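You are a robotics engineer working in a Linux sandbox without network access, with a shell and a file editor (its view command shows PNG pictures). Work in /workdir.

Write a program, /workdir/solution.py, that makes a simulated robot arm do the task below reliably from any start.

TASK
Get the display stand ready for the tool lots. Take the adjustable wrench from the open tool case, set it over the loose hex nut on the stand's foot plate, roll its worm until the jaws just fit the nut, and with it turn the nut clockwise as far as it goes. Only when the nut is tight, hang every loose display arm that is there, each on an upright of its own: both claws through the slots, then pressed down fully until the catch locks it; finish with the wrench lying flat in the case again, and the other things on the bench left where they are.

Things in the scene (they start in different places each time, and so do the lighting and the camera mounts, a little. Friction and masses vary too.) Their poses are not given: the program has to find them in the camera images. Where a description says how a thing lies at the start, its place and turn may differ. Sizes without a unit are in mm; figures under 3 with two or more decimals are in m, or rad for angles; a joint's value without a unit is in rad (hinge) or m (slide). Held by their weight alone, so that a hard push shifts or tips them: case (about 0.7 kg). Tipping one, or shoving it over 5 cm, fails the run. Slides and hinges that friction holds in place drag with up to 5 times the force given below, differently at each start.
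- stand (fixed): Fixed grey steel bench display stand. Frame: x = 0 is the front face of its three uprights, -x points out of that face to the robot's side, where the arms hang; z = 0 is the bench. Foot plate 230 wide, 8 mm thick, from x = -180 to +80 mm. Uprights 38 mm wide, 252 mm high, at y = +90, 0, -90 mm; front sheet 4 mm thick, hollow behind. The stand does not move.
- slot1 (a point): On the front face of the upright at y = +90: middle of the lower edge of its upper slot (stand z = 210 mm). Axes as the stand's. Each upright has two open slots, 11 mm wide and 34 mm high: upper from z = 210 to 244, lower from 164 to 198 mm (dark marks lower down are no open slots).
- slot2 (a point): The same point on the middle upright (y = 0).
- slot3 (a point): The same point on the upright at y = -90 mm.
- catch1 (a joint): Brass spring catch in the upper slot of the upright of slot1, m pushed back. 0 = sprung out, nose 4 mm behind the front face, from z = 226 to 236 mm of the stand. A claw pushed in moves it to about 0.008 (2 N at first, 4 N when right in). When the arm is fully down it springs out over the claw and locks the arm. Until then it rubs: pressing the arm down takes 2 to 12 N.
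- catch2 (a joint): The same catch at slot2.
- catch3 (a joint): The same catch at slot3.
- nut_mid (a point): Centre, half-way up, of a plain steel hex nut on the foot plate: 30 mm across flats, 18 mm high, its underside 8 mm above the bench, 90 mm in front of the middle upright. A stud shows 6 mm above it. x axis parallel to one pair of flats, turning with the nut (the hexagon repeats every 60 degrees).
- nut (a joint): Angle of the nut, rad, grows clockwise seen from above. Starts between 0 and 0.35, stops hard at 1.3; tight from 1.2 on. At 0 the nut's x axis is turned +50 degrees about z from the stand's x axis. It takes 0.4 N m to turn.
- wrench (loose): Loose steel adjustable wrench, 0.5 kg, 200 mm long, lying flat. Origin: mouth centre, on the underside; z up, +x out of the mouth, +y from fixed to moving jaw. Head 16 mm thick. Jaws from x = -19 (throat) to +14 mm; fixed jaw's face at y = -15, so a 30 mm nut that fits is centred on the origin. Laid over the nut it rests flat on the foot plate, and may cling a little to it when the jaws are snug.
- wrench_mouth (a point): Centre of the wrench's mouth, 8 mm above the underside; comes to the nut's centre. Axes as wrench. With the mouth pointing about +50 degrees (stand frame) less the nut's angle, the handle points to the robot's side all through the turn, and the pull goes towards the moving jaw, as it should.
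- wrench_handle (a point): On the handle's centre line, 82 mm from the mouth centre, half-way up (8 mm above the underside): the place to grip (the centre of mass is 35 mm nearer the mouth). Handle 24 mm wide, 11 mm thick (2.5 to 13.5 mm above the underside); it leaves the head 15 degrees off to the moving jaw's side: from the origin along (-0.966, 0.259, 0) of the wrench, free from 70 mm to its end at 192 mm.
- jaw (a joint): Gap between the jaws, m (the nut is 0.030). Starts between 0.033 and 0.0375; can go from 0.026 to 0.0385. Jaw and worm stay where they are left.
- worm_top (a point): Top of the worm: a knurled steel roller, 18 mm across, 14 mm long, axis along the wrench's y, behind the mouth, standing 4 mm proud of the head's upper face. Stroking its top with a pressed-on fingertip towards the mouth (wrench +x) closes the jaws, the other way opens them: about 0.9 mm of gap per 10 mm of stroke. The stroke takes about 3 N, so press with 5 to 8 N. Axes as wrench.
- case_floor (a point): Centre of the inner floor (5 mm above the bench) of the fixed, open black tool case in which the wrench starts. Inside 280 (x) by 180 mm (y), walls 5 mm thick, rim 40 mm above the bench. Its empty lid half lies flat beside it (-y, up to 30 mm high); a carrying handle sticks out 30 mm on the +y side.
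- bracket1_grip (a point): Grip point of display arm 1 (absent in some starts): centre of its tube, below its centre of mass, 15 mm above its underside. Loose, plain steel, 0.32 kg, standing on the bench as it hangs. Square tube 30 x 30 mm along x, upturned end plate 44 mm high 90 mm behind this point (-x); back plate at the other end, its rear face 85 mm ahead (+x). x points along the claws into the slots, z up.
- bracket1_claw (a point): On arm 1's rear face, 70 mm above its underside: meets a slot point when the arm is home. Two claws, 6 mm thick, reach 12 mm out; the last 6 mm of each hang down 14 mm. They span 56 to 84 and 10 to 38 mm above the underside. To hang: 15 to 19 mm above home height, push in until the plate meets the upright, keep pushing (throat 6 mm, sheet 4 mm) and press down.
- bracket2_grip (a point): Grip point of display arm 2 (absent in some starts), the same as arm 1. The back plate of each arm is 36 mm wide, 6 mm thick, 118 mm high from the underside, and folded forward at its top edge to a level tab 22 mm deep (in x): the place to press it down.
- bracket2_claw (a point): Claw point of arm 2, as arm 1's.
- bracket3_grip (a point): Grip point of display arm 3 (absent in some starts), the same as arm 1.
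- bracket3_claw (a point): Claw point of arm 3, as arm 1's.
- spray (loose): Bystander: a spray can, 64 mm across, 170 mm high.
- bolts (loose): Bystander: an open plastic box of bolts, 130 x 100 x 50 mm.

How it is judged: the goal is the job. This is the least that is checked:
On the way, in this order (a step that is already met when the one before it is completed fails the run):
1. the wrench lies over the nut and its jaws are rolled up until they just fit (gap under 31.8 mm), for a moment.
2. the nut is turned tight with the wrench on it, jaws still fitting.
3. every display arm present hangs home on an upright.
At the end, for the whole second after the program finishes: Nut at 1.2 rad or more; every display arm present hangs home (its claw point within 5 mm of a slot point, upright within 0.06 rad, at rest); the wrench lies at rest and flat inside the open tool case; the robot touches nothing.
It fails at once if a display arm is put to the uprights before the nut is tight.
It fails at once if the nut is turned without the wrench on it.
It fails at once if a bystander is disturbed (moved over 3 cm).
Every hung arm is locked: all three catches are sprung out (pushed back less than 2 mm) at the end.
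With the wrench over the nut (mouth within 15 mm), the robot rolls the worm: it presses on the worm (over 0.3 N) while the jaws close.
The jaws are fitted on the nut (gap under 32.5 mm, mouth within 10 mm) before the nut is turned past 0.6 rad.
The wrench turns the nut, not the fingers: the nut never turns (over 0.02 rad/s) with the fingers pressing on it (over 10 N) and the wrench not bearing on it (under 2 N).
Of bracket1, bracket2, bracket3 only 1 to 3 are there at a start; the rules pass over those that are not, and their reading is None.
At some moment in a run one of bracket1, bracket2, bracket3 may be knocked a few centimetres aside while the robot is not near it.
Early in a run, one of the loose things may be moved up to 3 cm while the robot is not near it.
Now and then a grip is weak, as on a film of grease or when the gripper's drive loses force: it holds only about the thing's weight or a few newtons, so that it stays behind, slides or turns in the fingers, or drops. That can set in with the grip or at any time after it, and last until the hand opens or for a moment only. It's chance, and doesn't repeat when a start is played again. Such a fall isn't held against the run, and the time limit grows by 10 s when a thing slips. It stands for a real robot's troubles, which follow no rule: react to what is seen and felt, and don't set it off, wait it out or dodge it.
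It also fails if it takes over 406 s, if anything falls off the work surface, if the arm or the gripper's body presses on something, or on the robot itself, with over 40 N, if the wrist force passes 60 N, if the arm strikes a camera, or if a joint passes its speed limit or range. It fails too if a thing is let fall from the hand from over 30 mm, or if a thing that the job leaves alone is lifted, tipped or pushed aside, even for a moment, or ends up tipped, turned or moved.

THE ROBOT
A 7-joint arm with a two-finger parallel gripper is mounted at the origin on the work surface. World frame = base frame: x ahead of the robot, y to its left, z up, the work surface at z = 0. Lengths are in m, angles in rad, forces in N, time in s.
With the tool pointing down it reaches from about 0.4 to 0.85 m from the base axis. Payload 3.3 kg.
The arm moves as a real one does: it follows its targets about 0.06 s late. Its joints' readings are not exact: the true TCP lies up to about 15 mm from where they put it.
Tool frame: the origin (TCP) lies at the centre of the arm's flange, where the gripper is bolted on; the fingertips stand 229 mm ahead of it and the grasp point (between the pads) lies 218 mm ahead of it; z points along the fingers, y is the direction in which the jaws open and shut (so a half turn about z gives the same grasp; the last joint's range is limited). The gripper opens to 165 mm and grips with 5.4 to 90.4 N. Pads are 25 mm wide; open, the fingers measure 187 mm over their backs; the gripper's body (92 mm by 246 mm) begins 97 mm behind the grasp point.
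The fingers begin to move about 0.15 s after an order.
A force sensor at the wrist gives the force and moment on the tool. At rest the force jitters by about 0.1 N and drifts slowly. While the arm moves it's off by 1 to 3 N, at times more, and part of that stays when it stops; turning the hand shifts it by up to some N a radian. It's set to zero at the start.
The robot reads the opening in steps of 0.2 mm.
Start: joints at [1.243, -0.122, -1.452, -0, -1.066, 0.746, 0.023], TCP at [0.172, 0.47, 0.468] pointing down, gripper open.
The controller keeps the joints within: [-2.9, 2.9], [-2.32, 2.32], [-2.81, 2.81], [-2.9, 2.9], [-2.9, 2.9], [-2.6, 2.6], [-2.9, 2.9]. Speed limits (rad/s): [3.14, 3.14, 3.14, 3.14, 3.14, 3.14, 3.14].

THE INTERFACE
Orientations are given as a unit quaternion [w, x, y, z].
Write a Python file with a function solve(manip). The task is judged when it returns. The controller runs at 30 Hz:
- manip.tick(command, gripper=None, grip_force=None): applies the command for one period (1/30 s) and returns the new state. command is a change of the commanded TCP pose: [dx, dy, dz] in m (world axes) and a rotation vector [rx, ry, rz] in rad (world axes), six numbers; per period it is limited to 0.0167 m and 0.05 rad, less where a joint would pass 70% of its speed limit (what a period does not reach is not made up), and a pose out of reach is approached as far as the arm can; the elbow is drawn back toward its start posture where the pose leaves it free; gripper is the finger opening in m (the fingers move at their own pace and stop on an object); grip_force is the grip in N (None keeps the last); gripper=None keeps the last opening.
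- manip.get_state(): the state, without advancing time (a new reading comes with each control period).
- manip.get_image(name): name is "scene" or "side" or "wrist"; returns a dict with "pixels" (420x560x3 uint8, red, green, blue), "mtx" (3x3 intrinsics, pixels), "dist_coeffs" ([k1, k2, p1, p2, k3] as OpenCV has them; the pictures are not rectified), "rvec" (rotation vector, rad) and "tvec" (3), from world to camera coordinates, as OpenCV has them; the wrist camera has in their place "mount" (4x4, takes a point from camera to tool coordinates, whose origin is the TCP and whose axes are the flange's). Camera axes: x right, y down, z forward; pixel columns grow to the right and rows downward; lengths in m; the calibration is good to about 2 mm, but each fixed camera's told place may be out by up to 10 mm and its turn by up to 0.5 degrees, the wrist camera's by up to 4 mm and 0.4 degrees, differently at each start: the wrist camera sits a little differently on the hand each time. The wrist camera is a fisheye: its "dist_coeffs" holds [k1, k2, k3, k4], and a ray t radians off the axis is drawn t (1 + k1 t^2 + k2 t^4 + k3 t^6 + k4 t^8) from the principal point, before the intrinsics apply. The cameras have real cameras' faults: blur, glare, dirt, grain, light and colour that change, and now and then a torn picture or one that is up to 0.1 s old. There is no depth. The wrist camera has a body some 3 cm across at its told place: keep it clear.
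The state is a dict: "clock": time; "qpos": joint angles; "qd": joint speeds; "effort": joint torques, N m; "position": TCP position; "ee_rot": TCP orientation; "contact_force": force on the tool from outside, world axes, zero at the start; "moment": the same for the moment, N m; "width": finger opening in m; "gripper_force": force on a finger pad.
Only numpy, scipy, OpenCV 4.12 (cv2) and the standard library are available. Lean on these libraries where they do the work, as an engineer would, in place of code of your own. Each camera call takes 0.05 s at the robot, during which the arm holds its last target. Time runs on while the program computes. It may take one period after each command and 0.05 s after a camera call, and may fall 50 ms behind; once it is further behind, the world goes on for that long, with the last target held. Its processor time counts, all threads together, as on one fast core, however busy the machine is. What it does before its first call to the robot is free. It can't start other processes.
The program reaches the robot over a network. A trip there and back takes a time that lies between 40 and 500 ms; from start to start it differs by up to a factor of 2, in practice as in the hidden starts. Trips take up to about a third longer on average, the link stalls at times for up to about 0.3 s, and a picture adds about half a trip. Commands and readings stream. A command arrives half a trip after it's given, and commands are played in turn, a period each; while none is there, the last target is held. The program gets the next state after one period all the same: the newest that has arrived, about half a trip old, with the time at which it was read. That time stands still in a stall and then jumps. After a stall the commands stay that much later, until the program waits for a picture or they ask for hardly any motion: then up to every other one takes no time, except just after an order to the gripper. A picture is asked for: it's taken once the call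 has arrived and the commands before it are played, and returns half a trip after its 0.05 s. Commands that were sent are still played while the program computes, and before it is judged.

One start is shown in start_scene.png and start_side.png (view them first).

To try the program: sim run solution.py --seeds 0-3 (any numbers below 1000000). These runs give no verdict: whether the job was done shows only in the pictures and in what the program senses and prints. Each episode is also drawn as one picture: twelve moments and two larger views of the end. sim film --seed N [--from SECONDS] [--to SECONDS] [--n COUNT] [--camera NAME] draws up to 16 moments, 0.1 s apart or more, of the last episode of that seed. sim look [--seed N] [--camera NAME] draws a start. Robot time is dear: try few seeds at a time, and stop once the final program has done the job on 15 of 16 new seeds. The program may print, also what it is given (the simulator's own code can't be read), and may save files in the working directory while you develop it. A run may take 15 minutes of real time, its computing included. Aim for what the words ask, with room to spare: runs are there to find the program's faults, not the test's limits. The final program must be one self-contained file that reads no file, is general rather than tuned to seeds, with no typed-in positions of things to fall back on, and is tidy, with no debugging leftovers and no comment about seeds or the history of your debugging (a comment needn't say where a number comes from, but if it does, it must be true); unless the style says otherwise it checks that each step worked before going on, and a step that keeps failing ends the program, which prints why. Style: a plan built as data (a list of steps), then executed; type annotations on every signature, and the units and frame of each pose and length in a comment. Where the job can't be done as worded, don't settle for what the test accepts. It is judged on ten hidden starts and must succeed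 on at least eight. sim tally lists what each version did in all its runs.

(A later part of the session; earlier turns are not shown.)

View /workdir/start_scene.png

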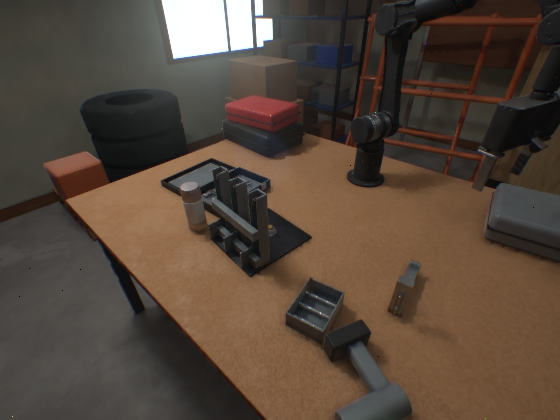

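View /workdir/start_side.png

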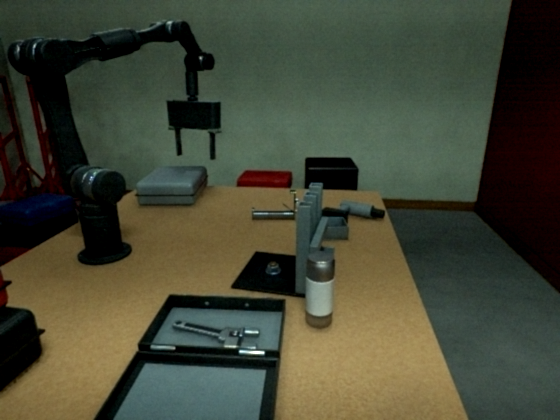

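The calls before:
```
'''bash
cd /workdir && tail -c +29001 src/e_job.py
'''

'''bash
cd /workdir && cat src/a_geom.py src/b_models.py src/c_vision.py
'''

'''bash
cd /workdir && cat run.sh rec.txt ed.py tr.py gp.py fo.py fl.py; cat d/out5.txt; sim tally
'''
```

```text
s), "no display arm was seen")
            self.all_hung = not self.arms
        if self.arms:
            self.pick_arm(self.arms.pop(0))
            self.tabs[rank] = self.hook_arm(UPRIGHTS[rank] * np.sign(self.stand[1, 3] - self.case[1, 3]))

    def press_home(self, rank: int) -> None:
        """Press on a hooked arm's tab, harder than the catch can rub, until it stands still at its home height."""
        if rank not in self.tabs:
            return
        robot, tab = self.robot, self.tabs.pop(rank)
        robot.move(at_height(robot.goal, tab[2, 3] + 0.03))
        robot.fingers(0.01)
        robot.move(shifted(tab, UP * 0.025))
        robot.move(shifted(tab, UP * 0.016))
        error = robot.touch_down(tab[2, 3], 2 * MM, "the tab", limit=20.0) - tab[2, 3]
        if error > MM:
            robot.move(shifted(tab, UP * (error + 2 * MM)))
            error = robot.touch_down(tab[2, 3], error, "the tab", limit=32.0) - tab[2, 3]
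        robot.move(shifted(tab, UP * 0.035))
        robot.move(robot.goal @ pose((-0.1, 0, 0)))
        self.note(f"tab pressed to {error / MM:+.1f} mm of its home height")
        require(error > -4 * MM, "there is no display arm on the upright")
        self.tabs[rank] = tab
        require(error < 3 * MM, "the display arm does not go all the way down")

    def withdraw(self) -> None:
        self.robot.move(at_height(self.robot.goal, 0.31))
        self.robot.settle()


# ---------------------------------------------------------------- the plan

@dataclass(frozen=True)
class Step:
    name: str
    action: Callable[[], None]  # checks its own result and raises StepFailed
    tries: int = 3
    retry_from: str | None = None  # the step to go back to after a failure, if not this one


def make_plan(job: Job) -> list[Step]:
    plan = [
        Step("survey the bench", job.survey),
        Step("gauge the stand", job.gauge_stand, retry_from="survey the bench"),
        Step("set the wrench on the nut", job.set_wrench_on_nut, tries=5),
        Step("fit the jaws", job.fit_jaws, retry_from="set the wrench on the nut"),
        Step("turn the nut", job.turn_nut),
        Step("loosen the jaws", job.loosen_jaws),
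        Step("return the wrench", job.return_wrench, tries=5, retry_from="loosen the jaws"),
    ]
    for rank in range(len(UPRIGHTS)):
        hang = Step(f"hang display arm {rank + 1}", partial(job.hang_arm, rank), tries=5)
        plan += [hang, Step(f"press display arm {rank + 1} home", partial(job.press_home, rank), retry_from=hang.name)]
    return plan + [Step("withdraw", job.withdraw)]


def execute(job: Job, plan: list[Step]) -> None:
    names = [step.name for step in plan]
    failures: Counter[str] = Counter()
    index = 0
    while index < len(plan):
        step = plan[index]
        job.note(step.name)
        try:
            step.action()
            index += 1
        except StepFailed as failure:
            failures[step.name] += 1
            job.note(f"failed: {failure}")
            try:
                job.recover()
            except StepFailed as mishap:
                job.note(f"while recovering: {mishap}")
                job.put_back = None
                job.recover()
            if failures[step.name] >= step.tries:
                job.note(f"giving up: could not {step.name} in {step.tries} tries, the last time because {failure}")
                return
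            index = names.index(step.retry_from or step.name)
    job.note("done")


def solve(manip: Any) -> None:
    job = Job(Robot(manip))
    execute(job, make_plan(job))
```

```text
from __future__ import annotations

from collections import Counter
from dataclasses import dataclass, replace
from functools import cached_property, partial
from typing import Any, Callable, Sequence

import cv2
import numpy as np
from scipy import fft, ndimage
from scipy.spatial.transform import Rotation

Array = np.ndarray
MM = 1e-3
DEG = np.pi / 180


class StepFailed(Exception):
    """A step's check did not pass; the message says why."""


# ---------------------------------------------------------------- poses

def pose(xyz: Sequence[float] = (0, 0, 0), yaw: float = 0.0) -> Array:
    """4x4 pose at xyz (m), turned by yaw (rad) about z, both in the parent frame."""
    out = np.eye(4)
    out[:2, :2] = [[np.cos(yaw), -np.sin(yaw)], [np.sin(yaw), np.cos(yaw)]]
    out[:3, 3] = xyz
    return out


def twist(step: Array) -> Array:
    """4x4 pose from a shift (m) and a rotation vector (rad), six numbers."""
    out = pose(step[:3])
    out[:3, :3] = cv2.Rodrigues(np.asarray(step[3:], float))[0]
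    return out


def inverse(frame: Array) -> Array:
    return np.linalg.inv(frame)


def apply(frame: Array, points: Array | Sequence[float]) -> Array:
    """Points (m) given in `frame`, expressed in its parent frame."""
    return np.asarray(points) @ frame[:3, :3].T + frame[:3, 3]


def yaw_of(frame: Array) -> float:
    """Direction (rad) of the frame's x axis about the parent's z axis."""
    return float(np.arctan2(frame[1, 0], frame[0, 0]))


def wrap(angle: float) -> float:
    """The angle (rad) brought into -pi..pi."""
    return float((angle + np.pi) % (2 * np.pi) - np.pi)


def level(frame: Array) -> Array:
    """The same pose with its tilt removed."""
    return pose(frame[:3, 3], yaw_of(frame))


def apart(a: Array, b: Array) -> float:
    """Horizontal distance (m) between two poses."""
    return float(np.linalg.norm(a[:2, 3] - b[:2, 3]))


# ---------------------------------------------------------------- outline models

Line = Sequence[Sequence[float]]  # corners of a polyline, mm
Cue = tuple[float, float, float]  # weights of log red, green, blue that rise from the surroundings into a thing
BRIGHT: Cue = (0.0, 0.4, 0.6)
STEEL: Cue = (-0.75, 0.0, 1.0)  # greyer than the bench, brighter than the foot plate
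BRASS: Cue = (0.7, 0.3, -1.0)
DULL: Cue = (-1.0, 0.0, 0.7)  # greyer and darker than the bench


@dataclass(frozen=True)
class Model:
    """Edges of a thing, sampled, in its own frame."""
    points: Array  # (n, 3) m
    tangents: Array  # (n, 3) unit vectors
    edge: Array  # (n,) which edge each sample is on
    signed: Array  # (n,) True on level edges where, seen from above, the cue rises to the left
    cue: Cue
    solids: Array  # (k, 2, 3) m, low and high corners of the boxes that hide edges


def outline(signed: Sequence[Line], plain: Sequence[Line], step: float, cue: Cue = BRIGHT,
            solids: Sequence[Line] = ()) -> Model:
    """Model from polylines and boxes, sampled every `step`; all in mm in the thing's frame."""
    points, tangents, edge, sign = [], [], [], []
    for k, line in enumerate([*signed, *plain]):
        corners = np.array(line, float)
        for a, b in zip(corners, corners[1:]):
            length = np.linalg.norm(b - a)
            count = max(2, round(length / step))
            points.append(a + np.outer((np.arange(count) + 0.5) / count, b - a))
            tangents.append(np.tile((b - a) / length, (count, 1)))
            edge.append(np.full(count, len(edge)))
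            sign.append(np.full(count, k < len(signed)))
    return Model(np.vstack(points) * MM, np.vstack(tangents), np.concatenate(edge), np.concatenate(sign), cue,
                 np.array(solids, float).reshape(-1, 2, 3) * MM)


def flat(corners: Line, z: float) -> Line:
    """Polyline through the (x, y) corners at height z (mm)."""
    return [(x, y, z) for x, y in corners]


def rectangle(x0: float, x1: float, y0: float, y1: float, z: float) -> Line:
    """Closed level rectangle (mm), anticlockwise."""
    return flat([(x0, y0), (x1, y0), (x1, y1), (x0, y1), (x0, y0)], z)


PLATE_RIM = flat([(0, 115), (-180, 115), (-180, -115), (0, -115)], 8)


def stand_model() -> Model:
    lines, solids = [PLATE_RIM], []
    for y in (90, 0, -90):
        lines.append([(0, y - 19, 40), (0, y - 19, 252), (0, y + 19, 252), (0, y + 19, 40)])
        lines += [[(0, y + side, 252), (40, y + side, 252)] for side in (-17.5, 17.5)]
        lines += [[(0, y + side, z), (0, y + side, z + 34)] for side in (-5.5, 5.5) for z in (164, 210)]
        solids.append([(0, y - 19, 8), (40, y + 19, 252)])
    return outline([], lines, 5, DULL, solids)


def stud_model() -> Model:
    """Top of the brass stud; origin on the bench below it."""
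    turn = np.linspace(0, 2 * np.pi, 13)
    return outline([flat(9 * np.c_[np.cos(turn), np.sin(turn)], 31)], [], 2, BRASS)


CASE_WALLS = [[(-147, -97, 5), (-138, 97, 40)], [(138, -97, 5), (147, 97, 40)],
              [(-147, 88, 5), (147, 97, 40)], [(-147, -110, 5), (147, -88, 40)]]  # mm, case frame


def case_model() -> Model:
    return outline([flat([(145, -95), (145, 95), (-145, 95), (-145, -95)], 40),
                    flat([(-145, -100), (-145, -294), (145, -294), (145, -100)], 30)], [], 8, DULL)


HANDLE_TURN = -15 * DEG  # rad, wrench frame: direction from the handle's end to the mouth


def wrench_model() -> Model:
    handle = apply(pose(yaw=HANDLE_TURN), flat([(-76, 12), (-192, 12), (-192, -12), (-76, -12)], 13.5))
    head = [[(-19, -34), (14, -31), (14, -15), (-19, -15)],  # fixed jaw
            [(-19, 20), (14, 20), (14, 36), (-19, 39)],  # moving jaw, in the middle of its starting range
            [(-22, 36), (-64, 38), (-74, 0), (-55, -3), (-55, -28), (-29, -28), (-29, 0)],
            [(-20, 3), (-20, 15)]]
    window = rectangle(-50, -30, 2, 19.5, 16)[::-1]
    return outline([handle, window] + [flat(line, 16) for line in head], [], 3.5, BRIGHT)


def arm_model() -> Model:
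    """A display arm; origin on its underside, below the grip point."""
    tube = [[(-88, -15, 30), (70, -15, 30)], [(70, 15, 30), (-88, 15, 30)]]
    ends = [[(-94, 15, 44), (-94, -15, 44)], rectangle(63, 85, -18, 18, 118)]
    return outline(tube + 2 * ends, [], 3.5, STEEL, [[(63, -18, 114), (85, 18, 118)]])  # the ends count double


def hand_model() -> Model:
    """The open gripper as the wrist camera sees it, in the tool frame."""
    lines = [[(-63.1, -11, 99.6), (-63.1, 11, 99.6)]]
    for s in (1, -1):
        lines += [[(-22.5, s * 25, 109.2), (-22.5, s * 42, 109.2)],  # body
                  [(-22.5, s * 120.3, 101.2), (-21.9, s * 130.4, 0.4)],
                  [(-21.9, s * 110.3, -4.6), (-21.9, s * 60, -4.6)],
                  [(-12.1, s * 90.2, 222), (-12.1, s * 96, 145)],  # finger
                  [(-8, s * 85.4, 229), (6, s * 85.4, 229)],
                  [(11.6, s * 85.4, 222), (11.6, s * 85.4, 192)]]
    return outline([], lines, 4)


TAB = outline([], [flat([(63, -18), (85, -18), (85, 18), (63, 18)], 118)], 1.5)  # what shows of a held arm
FOOT_PLATE = outline([PLATE_RIM], [], 5, DULL)
STAND, STUD, CASE = stand_model(), stud_model(), case_model()
WRENCH, ARM, HAND = wrench_model(), arm_model(), hand_model()


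# ---------------------------------------------------------------- vision

@dataclass(frozen=True)
class View:
    """One picture of the fisheye wrist camera and where it was taken from."""
    pixels: Array  # (rows, columns, 3) float, 0..1
    matrix: Array  # intrinsics, pixels
    distortion: Array
    camera: Array  # pose of the camera, m, world frame
    clear: Array  # (rows, columns) 1 where the hand does not hide the scene

    @cached_property
    def light(self) -> Array:
        """The picture smoothed and nearer to linear light, so that a blurred edge is steepest at its place."""
        return cv2.GaussianBlur(self.pixels ** 1.5, (0, 0), 1.1)

    @cached_property
    def logs(self) -> Array:
        """Smoothed logarithm of each colour, whose differences do not depend on the exposure."""
        return np.log(cv2.GaussianBlur(self.pixels, (0, 0), 0.9) + 0.04)

    def project(self, points: Array) -> Array:
        """Pixels (column, row) of points (m, world frame)."""
        local = (points - self.camera[:3, 3]) @ self.camera[:3, :3]
        radius = np.hypot(local[..., 0], local[..., 1]) + 1e-9
        r = np.arctan2(radius, local[..., 2])
        scale = r * (1 + r * r * (self.distortion[0] + r * r * self.distortion[1])) / radius
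        return local[..., :2] * scale[..., None] * np.diag(self.matrix)[:2] + self.matrix[:2, 2]


def sample(image: Array, where: Array) -> Array:
    """Values of an image at an (n, m, 2) array of pixel places; zero outside."""
    return cv2.remap(image, where.astype(np.float32), None, cv2.INTER_LINEAR)


def unhidden(model: Model, eye: Array, solids: Array) -> Array:
    """Which samples no box hides from the eye (m, model frame)."""
    ray = (eye - model.points)[:, None] + 1e-12
    low = (solids[:, 0] + 0.4 * MM - model.points[:, None]) / ray
    high = (solids[:, 1] - 0.4 * MM - model.points[:, None]) / ray
    enter, leave = np.minimum(low, high).max(2), np.maximum(low, high).min(2)
    return ~((enter < leave) & (leave > 0)).any(1)


@dataclass(frozen=True)
class EdgeMatch:
    """Picture edges found across a model's samples."""
    points: Array  # (n, 3) m, model frame
    found: Array  # (n, 2) pixels
    normals: Array  # (n, 2) unit vectors in the picture
    weight: Array  # (n,) 0..1, by contrast
    edge: Array


def match_edges(view: View, model: Model, frame: Array, reach: float) -> EdgeMatch:
    """Search `reach` pixels either side of each visible sample of the model at `frame` (world)."""
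    at = view.project(apply(frame, model.points))
    along = view.project(apply(frame, model.points + MM * model.tangents)) - at
    size = np.linalg.norm(along, axis=1) + 1e-9
    normals = along[:, ::-1] * (1, -1) / size[:, None]
    offsets = np.arange(-reach - 1, reach + 1.1, 0.5)
    lines = at[:, None] + offsets[:, None] * normals[:, None]
    seen = unhidden(model, apply(inverse(frame), view.camera[:3, 3]), model.solids)
    seen &= (sample(view.clear, lines).min(1) > 0.5) & (size > 0.05)
    edge = model.edge[seen]
    index = np.arange(len(edge))
    pool = (np.abs(index[:, None] - index) <= 2) & (edge[:, None] == edge)
    pool = pool / np.maximum(pool.sum(1, keepdims=True), 1)
    colours = np.tensordot(pool, sample(view.light, lines)[seen], 1)
    cues = pool @ (sample(view.logs, lines)[seen] @ model.cue)
    signed = model.signed[seen, None]
    slope = np.where(signed, np.maximum(cues[:, 2:] - cues[:, :-2], 0),
                     np.linalg.norm(colours[:, 2:] - colours[:, :-2], axis=2))
    contrast = (slope / np.where(signed, 0.7, np.linalg.norm(colours[:, 1:-1], axis=2) + 0.03))[:, 1:-1]
    left, mid, right = slope[:, :-2], slope[:, 1:-1], slope[:, 2:]
    merit = np.sqrt(contrast) * ((mid >= left) & (mid > right)) * np.exp(-(offsets[2:-2] / reach) ** 2)
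    best = index, merit.argmax(1)
    shift = 0.25 * (left - right)[best] / np.minimum((left - 2 * mid + right)[best], -1e-9)
    weight = (merit[best] > 0) * contrast[best] ** 2 / (contrast[best] ** 2 + 0.025 ** 2)
    distance = offsets[2:-2][best[1]] + np.clip(shift, -0.5, 0.5)
    return EdgeMatch(model.points[seen], at[seen] + distance[:, None] * normals[seen], normals[seen], weight, edge)


def misfit(view: View, match: EdgeMatch, frame: Array) -> Array:
    """Distances (pixels) from the model's samples at `frame` to the edges found for them."""
    return ((view.project(apply(frame, match.points)) - match.found) * match.normals).sum(1)


@dataclass(frozen=True)
class Sighting:
    frame: Array  # pose of the thing, m, world frame
    support: float  # 0..1, share of its visible outline that lies on picture edges


def fit(views: Sequence[View], model: Model, start: Array, spread: Sequence[float],
        reaches: Sequence[float] = (5, 4, 3, 2.5, 2.5)) -> Sighting:
    """Pull a model onto the picture edges.

    `start` is the guessed pose (world); `spread` says how far off it may be along and about its own
    axes (3 x m, 3 x rad). `reaches` (pixels) is the search distance of each round.
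    """
    scale = np.array(spread, float)
    x = np.zeros(6)
    for reach in reaches:
        matches = [match_edges(view, model, start @ twist(x * scale), reach) for view in views]
        weight = np.concatenate([m.weight for m in matches])

        def errors(y: Array) -> Array:
            return np.concatenate([misfit(v, m, start @ twist(y * scale)) for v, m in zip(views, matches)])

        error = errors(x)
        jacobian = np.stack([(errors(x + 0.01 * unit) - error) / 0.01 for unit in np.eye(6)], 1)
        step = np.zeros(6)
        for _ in range(5):
            robust = weight / (1 + ((error + jacobian @ step) / (0.3 * reach)) ** 2)
            weighted = jacobian.T * robust * 0.3  # neighbouring samples are not independent
            step = -np.linalg.solve(weighted @ jacobian + np.eye(6), weighted @ error + x)
        x += step
    support = (weight * np.exp(-(errors(x) / 1.3) ** 2)).sum() / max(len(weight), 0.3 * len(views) * len(model.edge))
    return Sighting(start @ twist(x * scale), float(support))


def grid_points(low: Array, shape: tuple[int, int], cell: float, z: float) -> Array:
    """Level grid of points (m, world frame) from the corner `low`, indexed [x, y]."""
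    cells = np.indices(shape).transpose(1, 2, 0) * cell + low
    return np.dstack([cells, np.full(shape, z)])


def cue_gradient(view: View, cue: Cue, grid: Array) -> Array:
    """Gradient of the cue over a level grid, as x + iy, with its strength evened out."""
    where = view.project(grid)
    valid = cv2.erode((sample(view.clear, where) > 0.5).astype(np.float32), np.ones((5, 5)))
    image = cv2.GaussianBlur(sample(view.logs, where) @ np.float32(cue), (0, 0), 0.7)
    gradient = valid * (cv2.Sobel(image, -1, 0, 1) + 1j * cv2.Sobel(image, -1, 1, 0))
    strength = np.abs(gradient)
    floor = 0.02 + (1.5 * np.median(strength[valid > 0]) if valid.any() else 0)
    return gradient / (0.5 * strength + 0.5 * cv2.GaussianBlur(strength, (0, 0), 3) + floor)


def search(views: Sequence[View], model: Model, centre: Array, half: Sequence[float], yaws: Array,
           cell: float, count: int) -> list[Sighting]:
    """The `count` level poses at which the model's signed edges correlate best with the pictures.

    The origin is tried within `half` (m, world x and y) of `centre` (m, world; its z is kept), at each
    of `yaws` (rad), on a grid of `cell` (m).
    """
    points, tangents = model.points[model.signed], model.tangents[model.signed]
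    margin = int(np.linalg.norm(points[:, :2], axis=1).max() / cell) + 2
    inner = (2 * np.array(half) / cell).astype(int) + 1
    shape = tuple(fft.next_fast_len(int(n) + 2 * margin) for n in inner)
    low = centre[:2] - half - margin * cell
    heights = np.round(points[:, 2] / (4 * MM)) * 4 * MM
    grids = {z: grid_points(low, shape, cell, centre[2] + z) for z in np.unique(heights)}
    layers = {z: fft.fft2(sum(cue_gradient(v, model.cue, grid) for v in views)) for z, grid in grids.items()}
    scores = np.empty((len(yaws), *inner), np.float32)
    for k, yaw in enumerate(yaws):
        cells = np.round(apply(pose(yaw=yaw), points)[:, :2] / cell).astype(int)
        direction = 1j * (tangents[:, 0] + 1j * tangents[:, 1]) * np.exp(1j * yaw)
        total = np.zeros(shape, np.complex64)
        for z, layer in layers.items():
            template = np.zeros(shape, np.complex64)
            np.add.at(template, tuple(cells[heights == z].T), direction[heights == z])
            total += layer * fft.fft2(template).conj()
        scores[k] = fft.ifft2(total).real[margin:margin + inner[0], margin:margin + inner[1]]
    best, turn = scores.max(0) / (len(points) * len(views)), scores.argmax(0)
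    peaks = np.argwhere(best == ndimage.maximum_filter(best, 5))
    peaks = peaks[np.argsort(-best[tuple(peaks.T)])[:count]]
    return [Sighting(pose((*(low + (p + margin) * cell), centre[2]), yaws[turn[tuple(p)]]), float(best[tuple(p)]))
            for p in peaks]


def hand_mask(view: View, opening: float) -> Array:
    """1 where the gripper leaves the picture clear; `view.camera` in the tool frame, `opening` in m."""
    half = opening / MM / 2
    faces = [[(-24, -122, 113), (-24, 122, 113), (-24, 133, -6), (-24, -133, -6)],
             [(-65, -15, 100), (-65, 15, 100), (-22, 17, 92), (-22, -17, 92)]]
    for s in (1, -1):
        faces += [[(-14, s * (half + 13), 231), (-14, s * half, 231), (14, s * half, 231),
                   (14, s * half, 120), (-14, s * (half + 16), 110)],
                  [(-24, s * (half - 20), 119), (-24, s * (half + 45), 119),
                   (-24, s * (half + 45), 100), (-24, s * (half - 20), 100)]]
    clear = np.ones(view.pixels.shape[:2], np.float32)
    for face in faces:
        cv2.fillPoly(clear, [view.project(outline([], [face + face[:1]], 3).points).round().astype(np.int32)], 0)
    return cv2.erode(clear, np.ones((3, 3)))


def calibrate_mount(views: Sequence[View]) -> Array:
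    """The wrist camera's true pose (m, tool frame), from pictures of the open gripper.

    Each view's `camera` is the told mount.
    """
    still = replace(views[0], pixels=np.median([v.pixels for v in views], axis=0),
                    clear=np.ones_like(views[0].clear))
    spread = (3 * MM,) * 3 + (0.25 * DEG,) * 3
    fits = [fit([still], HAND, pose((dx, 0, 0)), spread, (10, 8, 6, 4, 3, 2.5)) for dx in (-3 * MM, 0, 3 * MM)]
    return inverse(max(fits, key=lambda f: f.support).frame) @ still.camera


def without(view: View, frame: Array, boxes: Sequence[Line]) -> View:
    """The view with known boxes (low and high corner, mm, in `frame`) masked out, so that they do not distract."""
    clear = view.clear.copy()
    for (x0, y0, z0), (x1, y1, z1) in boxes:
        rims = outline([], [rectangle(x0, x1, y0, y1, z) for z in (z0, z1)], 10)
        for piece in np.array_split(np.argsort(rims.points[:, int(y1 - y0 > x1 - x0)]), 5):
            hull = cv2.convexHull(view.project(apply(frame, rims.points[piece])).round().astype(np.int32))
            cv2.fillConvexPoly(clear, hull, 0)
    return replace(view, clear=cv2.erode(clear, np.ones((3, 3))))
```

```text
#!/bin/bash
# build solution.py and the recording copy, then run the given seeds side by side
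cd /workdir; cat src/[a-z]_*.py > solution.py
for s in "$@"; do (cat solution.py; sed "s#run_%d.pkl' % (_tm.time() \* 1e3)#r$s.pkl'#" rec.txt) > dev$s.py; (sim run dev$s.py --seeds $s > d/out$s.txt 2>&1; rm dev$s.py) & done; wait
for s in "$@"; do cat d/out$s.txt | cut -c1-330; done


import pickle as _pk, traceback as _tb, time as _tm
np.set_printoptions(suppress=True, linewidth=220)
_solve = solve
class _Rec:
    def __init__(s, m): s.m, s.log, s.ims = m, [], []
    def get_state(s): return s.m.get_state()
    def tick(s, c, **k):
        st = s.m.tick(c, **k); s.log.append((np.array(c), k, st)); return st
    def get_image(s, n):
        im = s.m.get_image(n); s.ims.append((n, im, len(s.log))); return im
def solve(manip):
    r = _Rec(manip)
    try: _solve(r)
    except Exception: print(_tb.format_exc())
    finally: _pk.dump((r.ims, r.log), open('/workdir/d/run_%d.pkl' % (_tm.time() * 1e3), 'wb'))
def _desc(T): return np.r_[T[:3, 3] * 1e3, Rotation.from_matrix(T[:3, :3]).as_euler('xyz', degrees=True)].round(1).tolist()
_NAMES = {id(globals()[n]): n for n in 'STAND STUD CASE WRENCH ARM HAND FOOT_PLATE TAB'.split()}
_fit, _search = fit, search
def fit(views, model, start, spread, *a):
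    r = _fit(views, model, start, spread, *a)
    if id(model) in _NAMES and _NAMES[id(model)] != 'HAND' and spread[0] < .009: print('         fit', _NAMES[id(model)], round(r.support, 2), 'moved', _desc(inverse(start) @ r.frame))
    return r
def search(views, model, c, h, y, cell, count):
    r = _search(views, model, c, h, y, cell, max(count, 2))
    print('         search', _NAMES.get(id(model)), [(round(x.support, 2), *[round(_desc(x.frame)[i]) for i in (0, 1, 5)]) for x in r[:6 if count > 6 else 2]])
    return r[:count]
class F:
    def __init__(s,n): s.n='/workdir/src/'+n+'.py';s.s=open(s.n).read()
    def sub(s,a,b):
        assert a in s.s,a
        s.s=s.s.replace(a,b);return s
    def cut(s,a,b,new):
        i=s.s.index(a);j=s.s.index(b,i);s.s=s.s[:i]+new+s.s[j:];return s
    def save(s): open(s.n,'w').write(s.s)
import sys
from u import *
ims,log=pickle.load(open(f'd/r{sys.argv[1]}.pkl','rb'));a,b=map(float,sys.argv[2:4]);k=int(sys.argv[4]) if len(sys.argv)>4 else 3
for c,kw,s in [l for l in log if a<=l[2]['clock']<=b][::k]:
    R=Rot.from_quat(s['ee_rot'],scalar_first=True).as_matrix();tip=s['position']+R[:,2]*.229
    print(f"{s['clock']:.2f}",(c[:3]*3e4).round(0),(tip*1e3).round(1),np.degrees(R[:2,2]).round(1),'F',s['contact_force'].round(1),'M',s['moment'].round(2),round(s['width']*1e3,1),round(s['gripper_force']))
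from ft import *
def gapshots(sd,nutxy,z,items):
    r=Run(sd);nut=pose((*nutxy,z));o=[]
    for t,y in items:
        a,b,v,w=truth(r,t,nut,y*DEG);print(t,a,b,'inner',(b[2]-b[1]).round(1),'outer',(b[3]-b[0]).round(1))
        X,Y=np.meshgrid(np.arange(-60,30,.2),np.arange(45,-45,-.2))
        im=(cv2.remap(v.pixels,v.project(apply(w,np.stack([X,Y,0*X+16],-1)*MM)).astype('f'),None,cv2.INTER_CUBIC).clip(0,1)*255).astype('u1')[...,::-1].copy()
        for k in range(25,450,25): im[k,::6]=(0,0,255)
        o.append(lab(im,t))
    cv2.imwrite('m.png',tile(o,4))
import sys
from v import *
sd=sys.argv[1];ims,log=pickle.load(open(f'd/r{sd}.pkl','rb'))
c=np.array(list(map(float,sys.argv[2:4])))*MM;z=float(sys.argv[4])*MM;yaw=float(sys.argv[5])*DEG
mk2=lambda im:View(im['pixels'].astype('f')/255,im['mtx'],im['dist_coeffs'],im['mount'],np.ones((420,560),'f'))
M=calibrate_mount([mk2(i[1]) for i in ims[:3]]);o=[]
for t in map(float,sys.argv[6:]):
    s=min((l[2] for l in log),key=lambda s:abs(s['clock']-t))
    a=filmortho(film(sd,t),M,s,c,z,.045,.045,.0002,yaw,101)
    for k in range(25,450,50): a[k,::6]=(0,0,255);a[::6,k]=(0,0,255)
    o.append(lab(a,t))
cv2.imwrite('m.png',tile(o,4))
import sys
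from u import *
sd,cam=sys.argv[1:3];o=[]
for t in sys.argv[3:]:
    f=film(sd,float(t),cam)
    c=f[130:250,220:380] if cam=='wrist' else f[130:370,150:470] if cam=='side' else f[100:340,160:480]
    o.append(lab(cv2.resize(c,(600,450),interpolation=cv2.INTER_CUBIC),t))
cv2.imwrite('m.png',tile(o,3))
seed 5: ran (294.07 s, 1.27 s of it while the program computed)
  peaks (forces smoothed over 0.04 s; joint_speed as a share of its limit): {'wrist_N': 29.32, 'joint_speed': 0.41}
  printed:
       0.0 s  survey the bench
             search FOOT_PLATE [(1.03, 690, 5, -2), (0.74, 490, -335, -10)]
             search CASE [(0.79, 454, -312, -12), (0.39, 610, 222, 8)]
       6.5 s  gauge the stand
             fit STAND 0.56 moved [-2.4, -0.2, 0.2, -0.2, -0.4, 0.0]
      14.1 s  set the wrench on the nut
             search CASE [(0.77, 446, -319, -10), (0.34, 438, -371, -10)]
             fit CASE 0.63 moved [-4.3, -2.6, -0.1, 0.0, 0.0, -3.4]
             search WRENCH [(0.53, 523, -338, -16), (0.37, 555, -318, -10)]
             search WRENCH [(0.54, 522, -338, -16), (0.39, 552, -314, -8)]
             fit WRENCH 0.5 moved [-0.9, -0.4, -0.0, -0.0, -0.0, 0.9]
             search WRENCH [(0.44, 522, -340, -17)]
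             fit WRENCH 0.42 moved [0.4, 0.8, 0.0, -0.0, 0.0, 1.3]
             fit WRENCH 0.33 moved [0.4, 0.5, -0.0, -0.0, -0.0, 0.0]
             fit STUD 0.47 moved [-1.9, -2.0, -0.0, 0.0, -0.0, -0.0]
      33.9 s  fit the jaws
      64.5 s  DBG cw 15.4 end 19.0 drag 0.80 [[8.44, 0.02], [12.18, -0.01], [13.68, -0.02], [13.7, 0.02], [14.34, -0.0], [15.48, 0.03], [16.35, 0.5]]
      64.5 s  backlash 0.9 degrees
      64.5 s  turn the nut
      71.9 s  DBG [[26.5, 0.0], [22.4, -0.0], [19.2, 0.2], [16.4, 1.0], [11.6, 1.2], [7.7, 1.7], [3.4, 1.7], [-0.2, 1.9], [-5.1, 2.1], [-8.9, 2.3]]
      79.0 s  DBG drag 2.4 [[-16.2, 2.6], [-16.5, 2.6], [-16.9, 2.6], [-17.6, 2.7], [-18.5, 2.7], [-19.3, 2.8], [-20.0, 2.8], [-20.9, 2.9], [-21.6, 2.9], [-22.5, 2.9], [-23.3, 2.9], [-24.2, 3.0], [-24.4, 3.0], [-25.6, 3.1], [-26.5, 3.1], [-27.4, 3.1], [-28.1, 3.1], [-29.1, 3.1], [-30.1, 3.1], [-31.0, 3.1], [-32.0, 3.1], [-33.0, 3.1], [-33.7, 3.1], [-35.2, 3.0], [-36.2, 3.0], [-37.3, 3.0], [-38.2, 3.0], [-39.1, 3.0], [-40.6, 2.7], [-40.8, 3.0], [-41.4, 3.3], [-43.0, 2.7], [-43.4, 3.2], [-44.0, 3.4]]
             search WRENCH [(0.52, 592, 14, -49)]
             fit WRENCH 0.33 moved [-2.4, -0.3, 0.0, 0.0, -0.0, 1.1]
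      81.9 s  wrench turned to -45.0 degrees, torque from 2.4 to 3.6 N m
      81.9 s  loosen the jaws
      95.3 s  return the wrench
             search WRENCH [(0.54, 591, 11, -50), (0.26, 631, -22, -42)]
             search WRENCH [(0.53, 593, 12, -48), (0.35, 563, 21, -168)]
             fit WRENCH 0.39 moved [-1.8, 0.9, -0.0, 0.0, -0.0, -0.3]
             search WRENCH [(0.4, 591, 11, -50)]
             fit WRENCH 0.36 moved [-1.6, -1.0, 0.0, 0.0, -0.0, 0.1]
             search CASE [(0.78, 448, -319, -11), (0.32, 396, -307, -13)]
             fit CASE 0.62 moved [-7.0, -3.1, -0.2, 0.0, 0.0, -2.3]
             search WRENCH [(0.39, 523, -360, -13), (0.32, 560, -317, -7)]
             search WRENCH [(0.47, 519, -304, -4), (0.36, 522, -358, -12)]
             fit WRENCH 0.47 moved [-0.8, -0.3, -0.0, -0.0, -0.0, -0.2]
             search WRENCH [(0.36, 525, -362, -13)]
             fit WRENCH 0.37 moved [-0.7, -0.0, -0.0, 0.0, -0.0, -0.3]
     120.8 s  hang display arm 1
             search ARM [(0.87, 544, 306, -4), (0.87, 548, 382, 0), (0.84, 564, 218, -4), (0.56, 588, 302, -4), (0.54, 576, 382, -180), (0.51, 692, 310, -172)]
     127.5 s  3 loose display arm(s)
             search ARM [(0.59, 561, 215, -2), (0.45, 606, 212, -4)]
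             fit ARM 0.54 moved [-1.4, -1.8, 0.0, 0.0, -0.0, 0.6]
             fit TAB 0.9 moved [-1.0, -0.2, 0.0, 0.0, -0.0, -0.0]
             fit TAB 0.92 moved [-1.8, -0.1, 0.0, 0.0, -0.0, -0.1]
             fit TAB 0.5 moved [2.4, -0.2, 0.1, 0.0, -0.0, -0.1]
             fit STAND 0.38 moved [2.0, 1.9, -0.2, -0.2, -0.1, -0.5]
     143.3 s  DBG pushed [-6.1  0.3 16.7]
     146.1 s  DBG lowered [-5.9 -0.   0.7] [-13.1   0.5  10.3]
     147.3 s  press display arm 1 home
     153.4 s  tab pressed to +0.2 mm of its home height
     153.4 s  hang display arm 2
             search ARM [(0.7, 544, 303, -2), (0.65, 580, 303, -2)]
             fit ARM 0.55 moved [-1.1, -0.6, 0.0, 0.0, -0.0, -0.3]
             fit TAB 0.9 moved [-1.3, -0.5, 0.1, 0.1, -0.1, -0.2]
             fit TAB 0.95 moved [-1.9, -0.5, 0.1, 0.1, -0.1, -0.2]
             fit TAB 0.66 moved [-1.8, -0.6, 0.1, 0.1, -0.0, -0.2]
             fit STAND 0.41 moved [1.9, 2.2, 0.0, -0.4, -0.0, -0.0]
     169.6 s  DBG pushed [-6.6  0.2 16.8]
     171.7 s  DBG pushed [-18.8   4.7  16. ]
     174.4 s  DBG pushed [-6.7 -2.3 16.7]
     177.2 s  DBG pushed [-6.7  0.9 20. ]
     179.3 s  DBG pushed [-18.6   0.3  12.2]
     179.6 s  failed: the claws would not go through the slots
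     190.6 s  hang display arm 2
             search ARM [(0.87, 548, 302, -4), (0.87, 548, 382, 0), (0.57, 584, 302, 0), (0.54, 576, 382, -180), (0.5, 692, 310, -172), (0.46, 496, 306, -180)]
     196.7 s  2 loose display arm(s)
             search ARM [(0.69, 545, 302, -2), (0.64, 581, 302, -2)]
             fit ARM 0.55 moved [-1.8, -1.7, 0.0, 0.0, -0.0, 0.2]
             fit TAB 0.96 moved [2.7, -0.6, 0.1, 0.1, -0.0, -0.2]
             fit TAB 0.96 moved [-2.1, -0.5, 0.1, 0.1, -0.1, -0.2]
             fit TAB 0.61 moved [2.9, -0.6, 0.1, 0.1, 0.0, -0.2]
             fit STAND 0.41 moved [1.9, 2.2, 0.0, -0.4, -0.0, 0.0]
     212.0 s  DBG pushed [-6.6  0.7 16.7]
     214.0 s  DBG pushed [-18.8   5.6  16. ]
     216.8 s  DBG pushed [-6.6 -2.2 16.7]
     220.0 s  DBG pushed [-6.7  0.7 20.2]
     222.3 s  DBG pushed [-18.4   0.3  13. ]
     222.7 s  failed: the claws would not go through the slots
     233.7 s  hang display arm 2
             search ARM [(0.88, 548, 302, -4), (0.87, 548, 382, 0), (0.57, 584, 302, 0), (0.54, 576, 382, -180), (0.5, 692, 310, -172), (0.46, 496, 302, -180)]
     239.6 s  2 loose display arm(s)
             search ARM [(0.69, 545, 299, -2), (0.66, 581, 299, 0)]
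             fit ARM 0.52 moved [1.7, -0.4, 0.1, -0.0, -0.0, 0.6]
             fit TAB 0.94 moved [-0.7, -0.5, 0.1, 0.1, -0.1, -0.2]
             fit TAB 0.62 moved [-0.6, -0.6, 0.1, 0.1, -0.0, -0.2]
             fit TAB 0.47 moved [2.9, -0.7, 0.0, 0.1, 0.0, -0.2]
             fit STAND 0.43 moved [1.1, 1.6, 0.1, -0.5, 0.1, -0.2]
     254.6 s  DBG pushed [-6.4  0.3 16.8]
     257.3 s  DBG lowered [-6.2  0.1  0.7] [-13.4   0.8  10.8]
     258.6 s  press display arm 2 home
     264.9 s  tab pressed to +0.1 mm of its home height
     264.9 s  hang display arm 3
             search ARM [(0.78, 548, 382, 0), (0.48, 584, 385, 4)]
             fit ARM 0.7 moved [-0.9, -0.9, 0.0, 0.0, -0.0, 1.1]
             fit TAB 0.88 moved [1.0, -0.5, -0.0, 0.1, 0.0, -0.1]
             fit TAB 0.64 moved [0.2, -0.6, 0.0, 0.1, 0.0, -0.1]
             fit TAB 0.53 moved [2.1, -0.5, 0.0, 0.1, 0.0, -0.2]
             fit STAND 0.35 moved [-1.5, 2.9, 0.0, -0.3, -0.3, -0.2]
     281.6 s  DBG pushed [ 1.4  0.2 16.8]
     284.2 s  DBG lowered [1.6 0.  0.9] [-13.2   0.5   9.9]
     285.5 s  press display arm 3 home
     291.7 s  tab pressed to +0.3 mm of its home height
     291.7 s  withdraw
     292.3 s  done
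seed 5 drawn, picture: /workdir/pics/film_15_5.png
1 run
version 1, p0.py: 1 runs, on seeds 1; peak wrist force 0 N, highest fall 0 mm, largest shift of a thing to be left alone 0 mm
version 2, p1.py: 1 runs, on seeds 1; peak wrist force 41 N, highest fall 0 mm, largest shift of a thing to be left alone 0 mm
version 3, p2.py: 6 runs, on seeds 2,5-6,9,14,16; peak wrist force 9 N, highest fall 0 mm, largest shift of a thing to be left alone 0 mm
version 4, dev.py: 1 runs, on seeds 9; peak wrist force 61 N, highest fall 0 mm, largest shift of a thing to be left alone 0 mm
version 5, dev.py: 1 runs, on seeds 9; peak wrist force 36 N, highest fall 0 mm, largest shift of a thing to be left alone 0 mm
version 6, dev.py: 1 runs, on seeds 9; peak wrist force 27 N, highest fall 0 mm, largest shift of a thing to be left alone 0 mm
version 7, dev.py: 1 runs, on seeds 9; peak wrist force 48 N, highest fall 0 mm, largest shift of a thing to be left alone 0 mm
version 8, dev5.py: 1 runs, on seeds 5; peak wrist force 29 N, highest fall 0 mm, largest shift of a thing to be left alone 0 mm
version 9, dev6.py: 1 runs, on seeds 6; peak wrist force 25 N, highest fall 0 mm, largest shift of a thing to be left alone 0 mm
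version 10, dev2.py: 1 runs, on seeds 2; peak wrist force 30 N, highest fall 0 mm, largest shift of a thing to be left alone 0 mm
version 11, dev5.py: 1 runs, on seeds 5; peak wrist force 29 N, highest fall 0 mm, largest shift of a thing to be left alone 0 mm
The program as it stands hasn't run.
```

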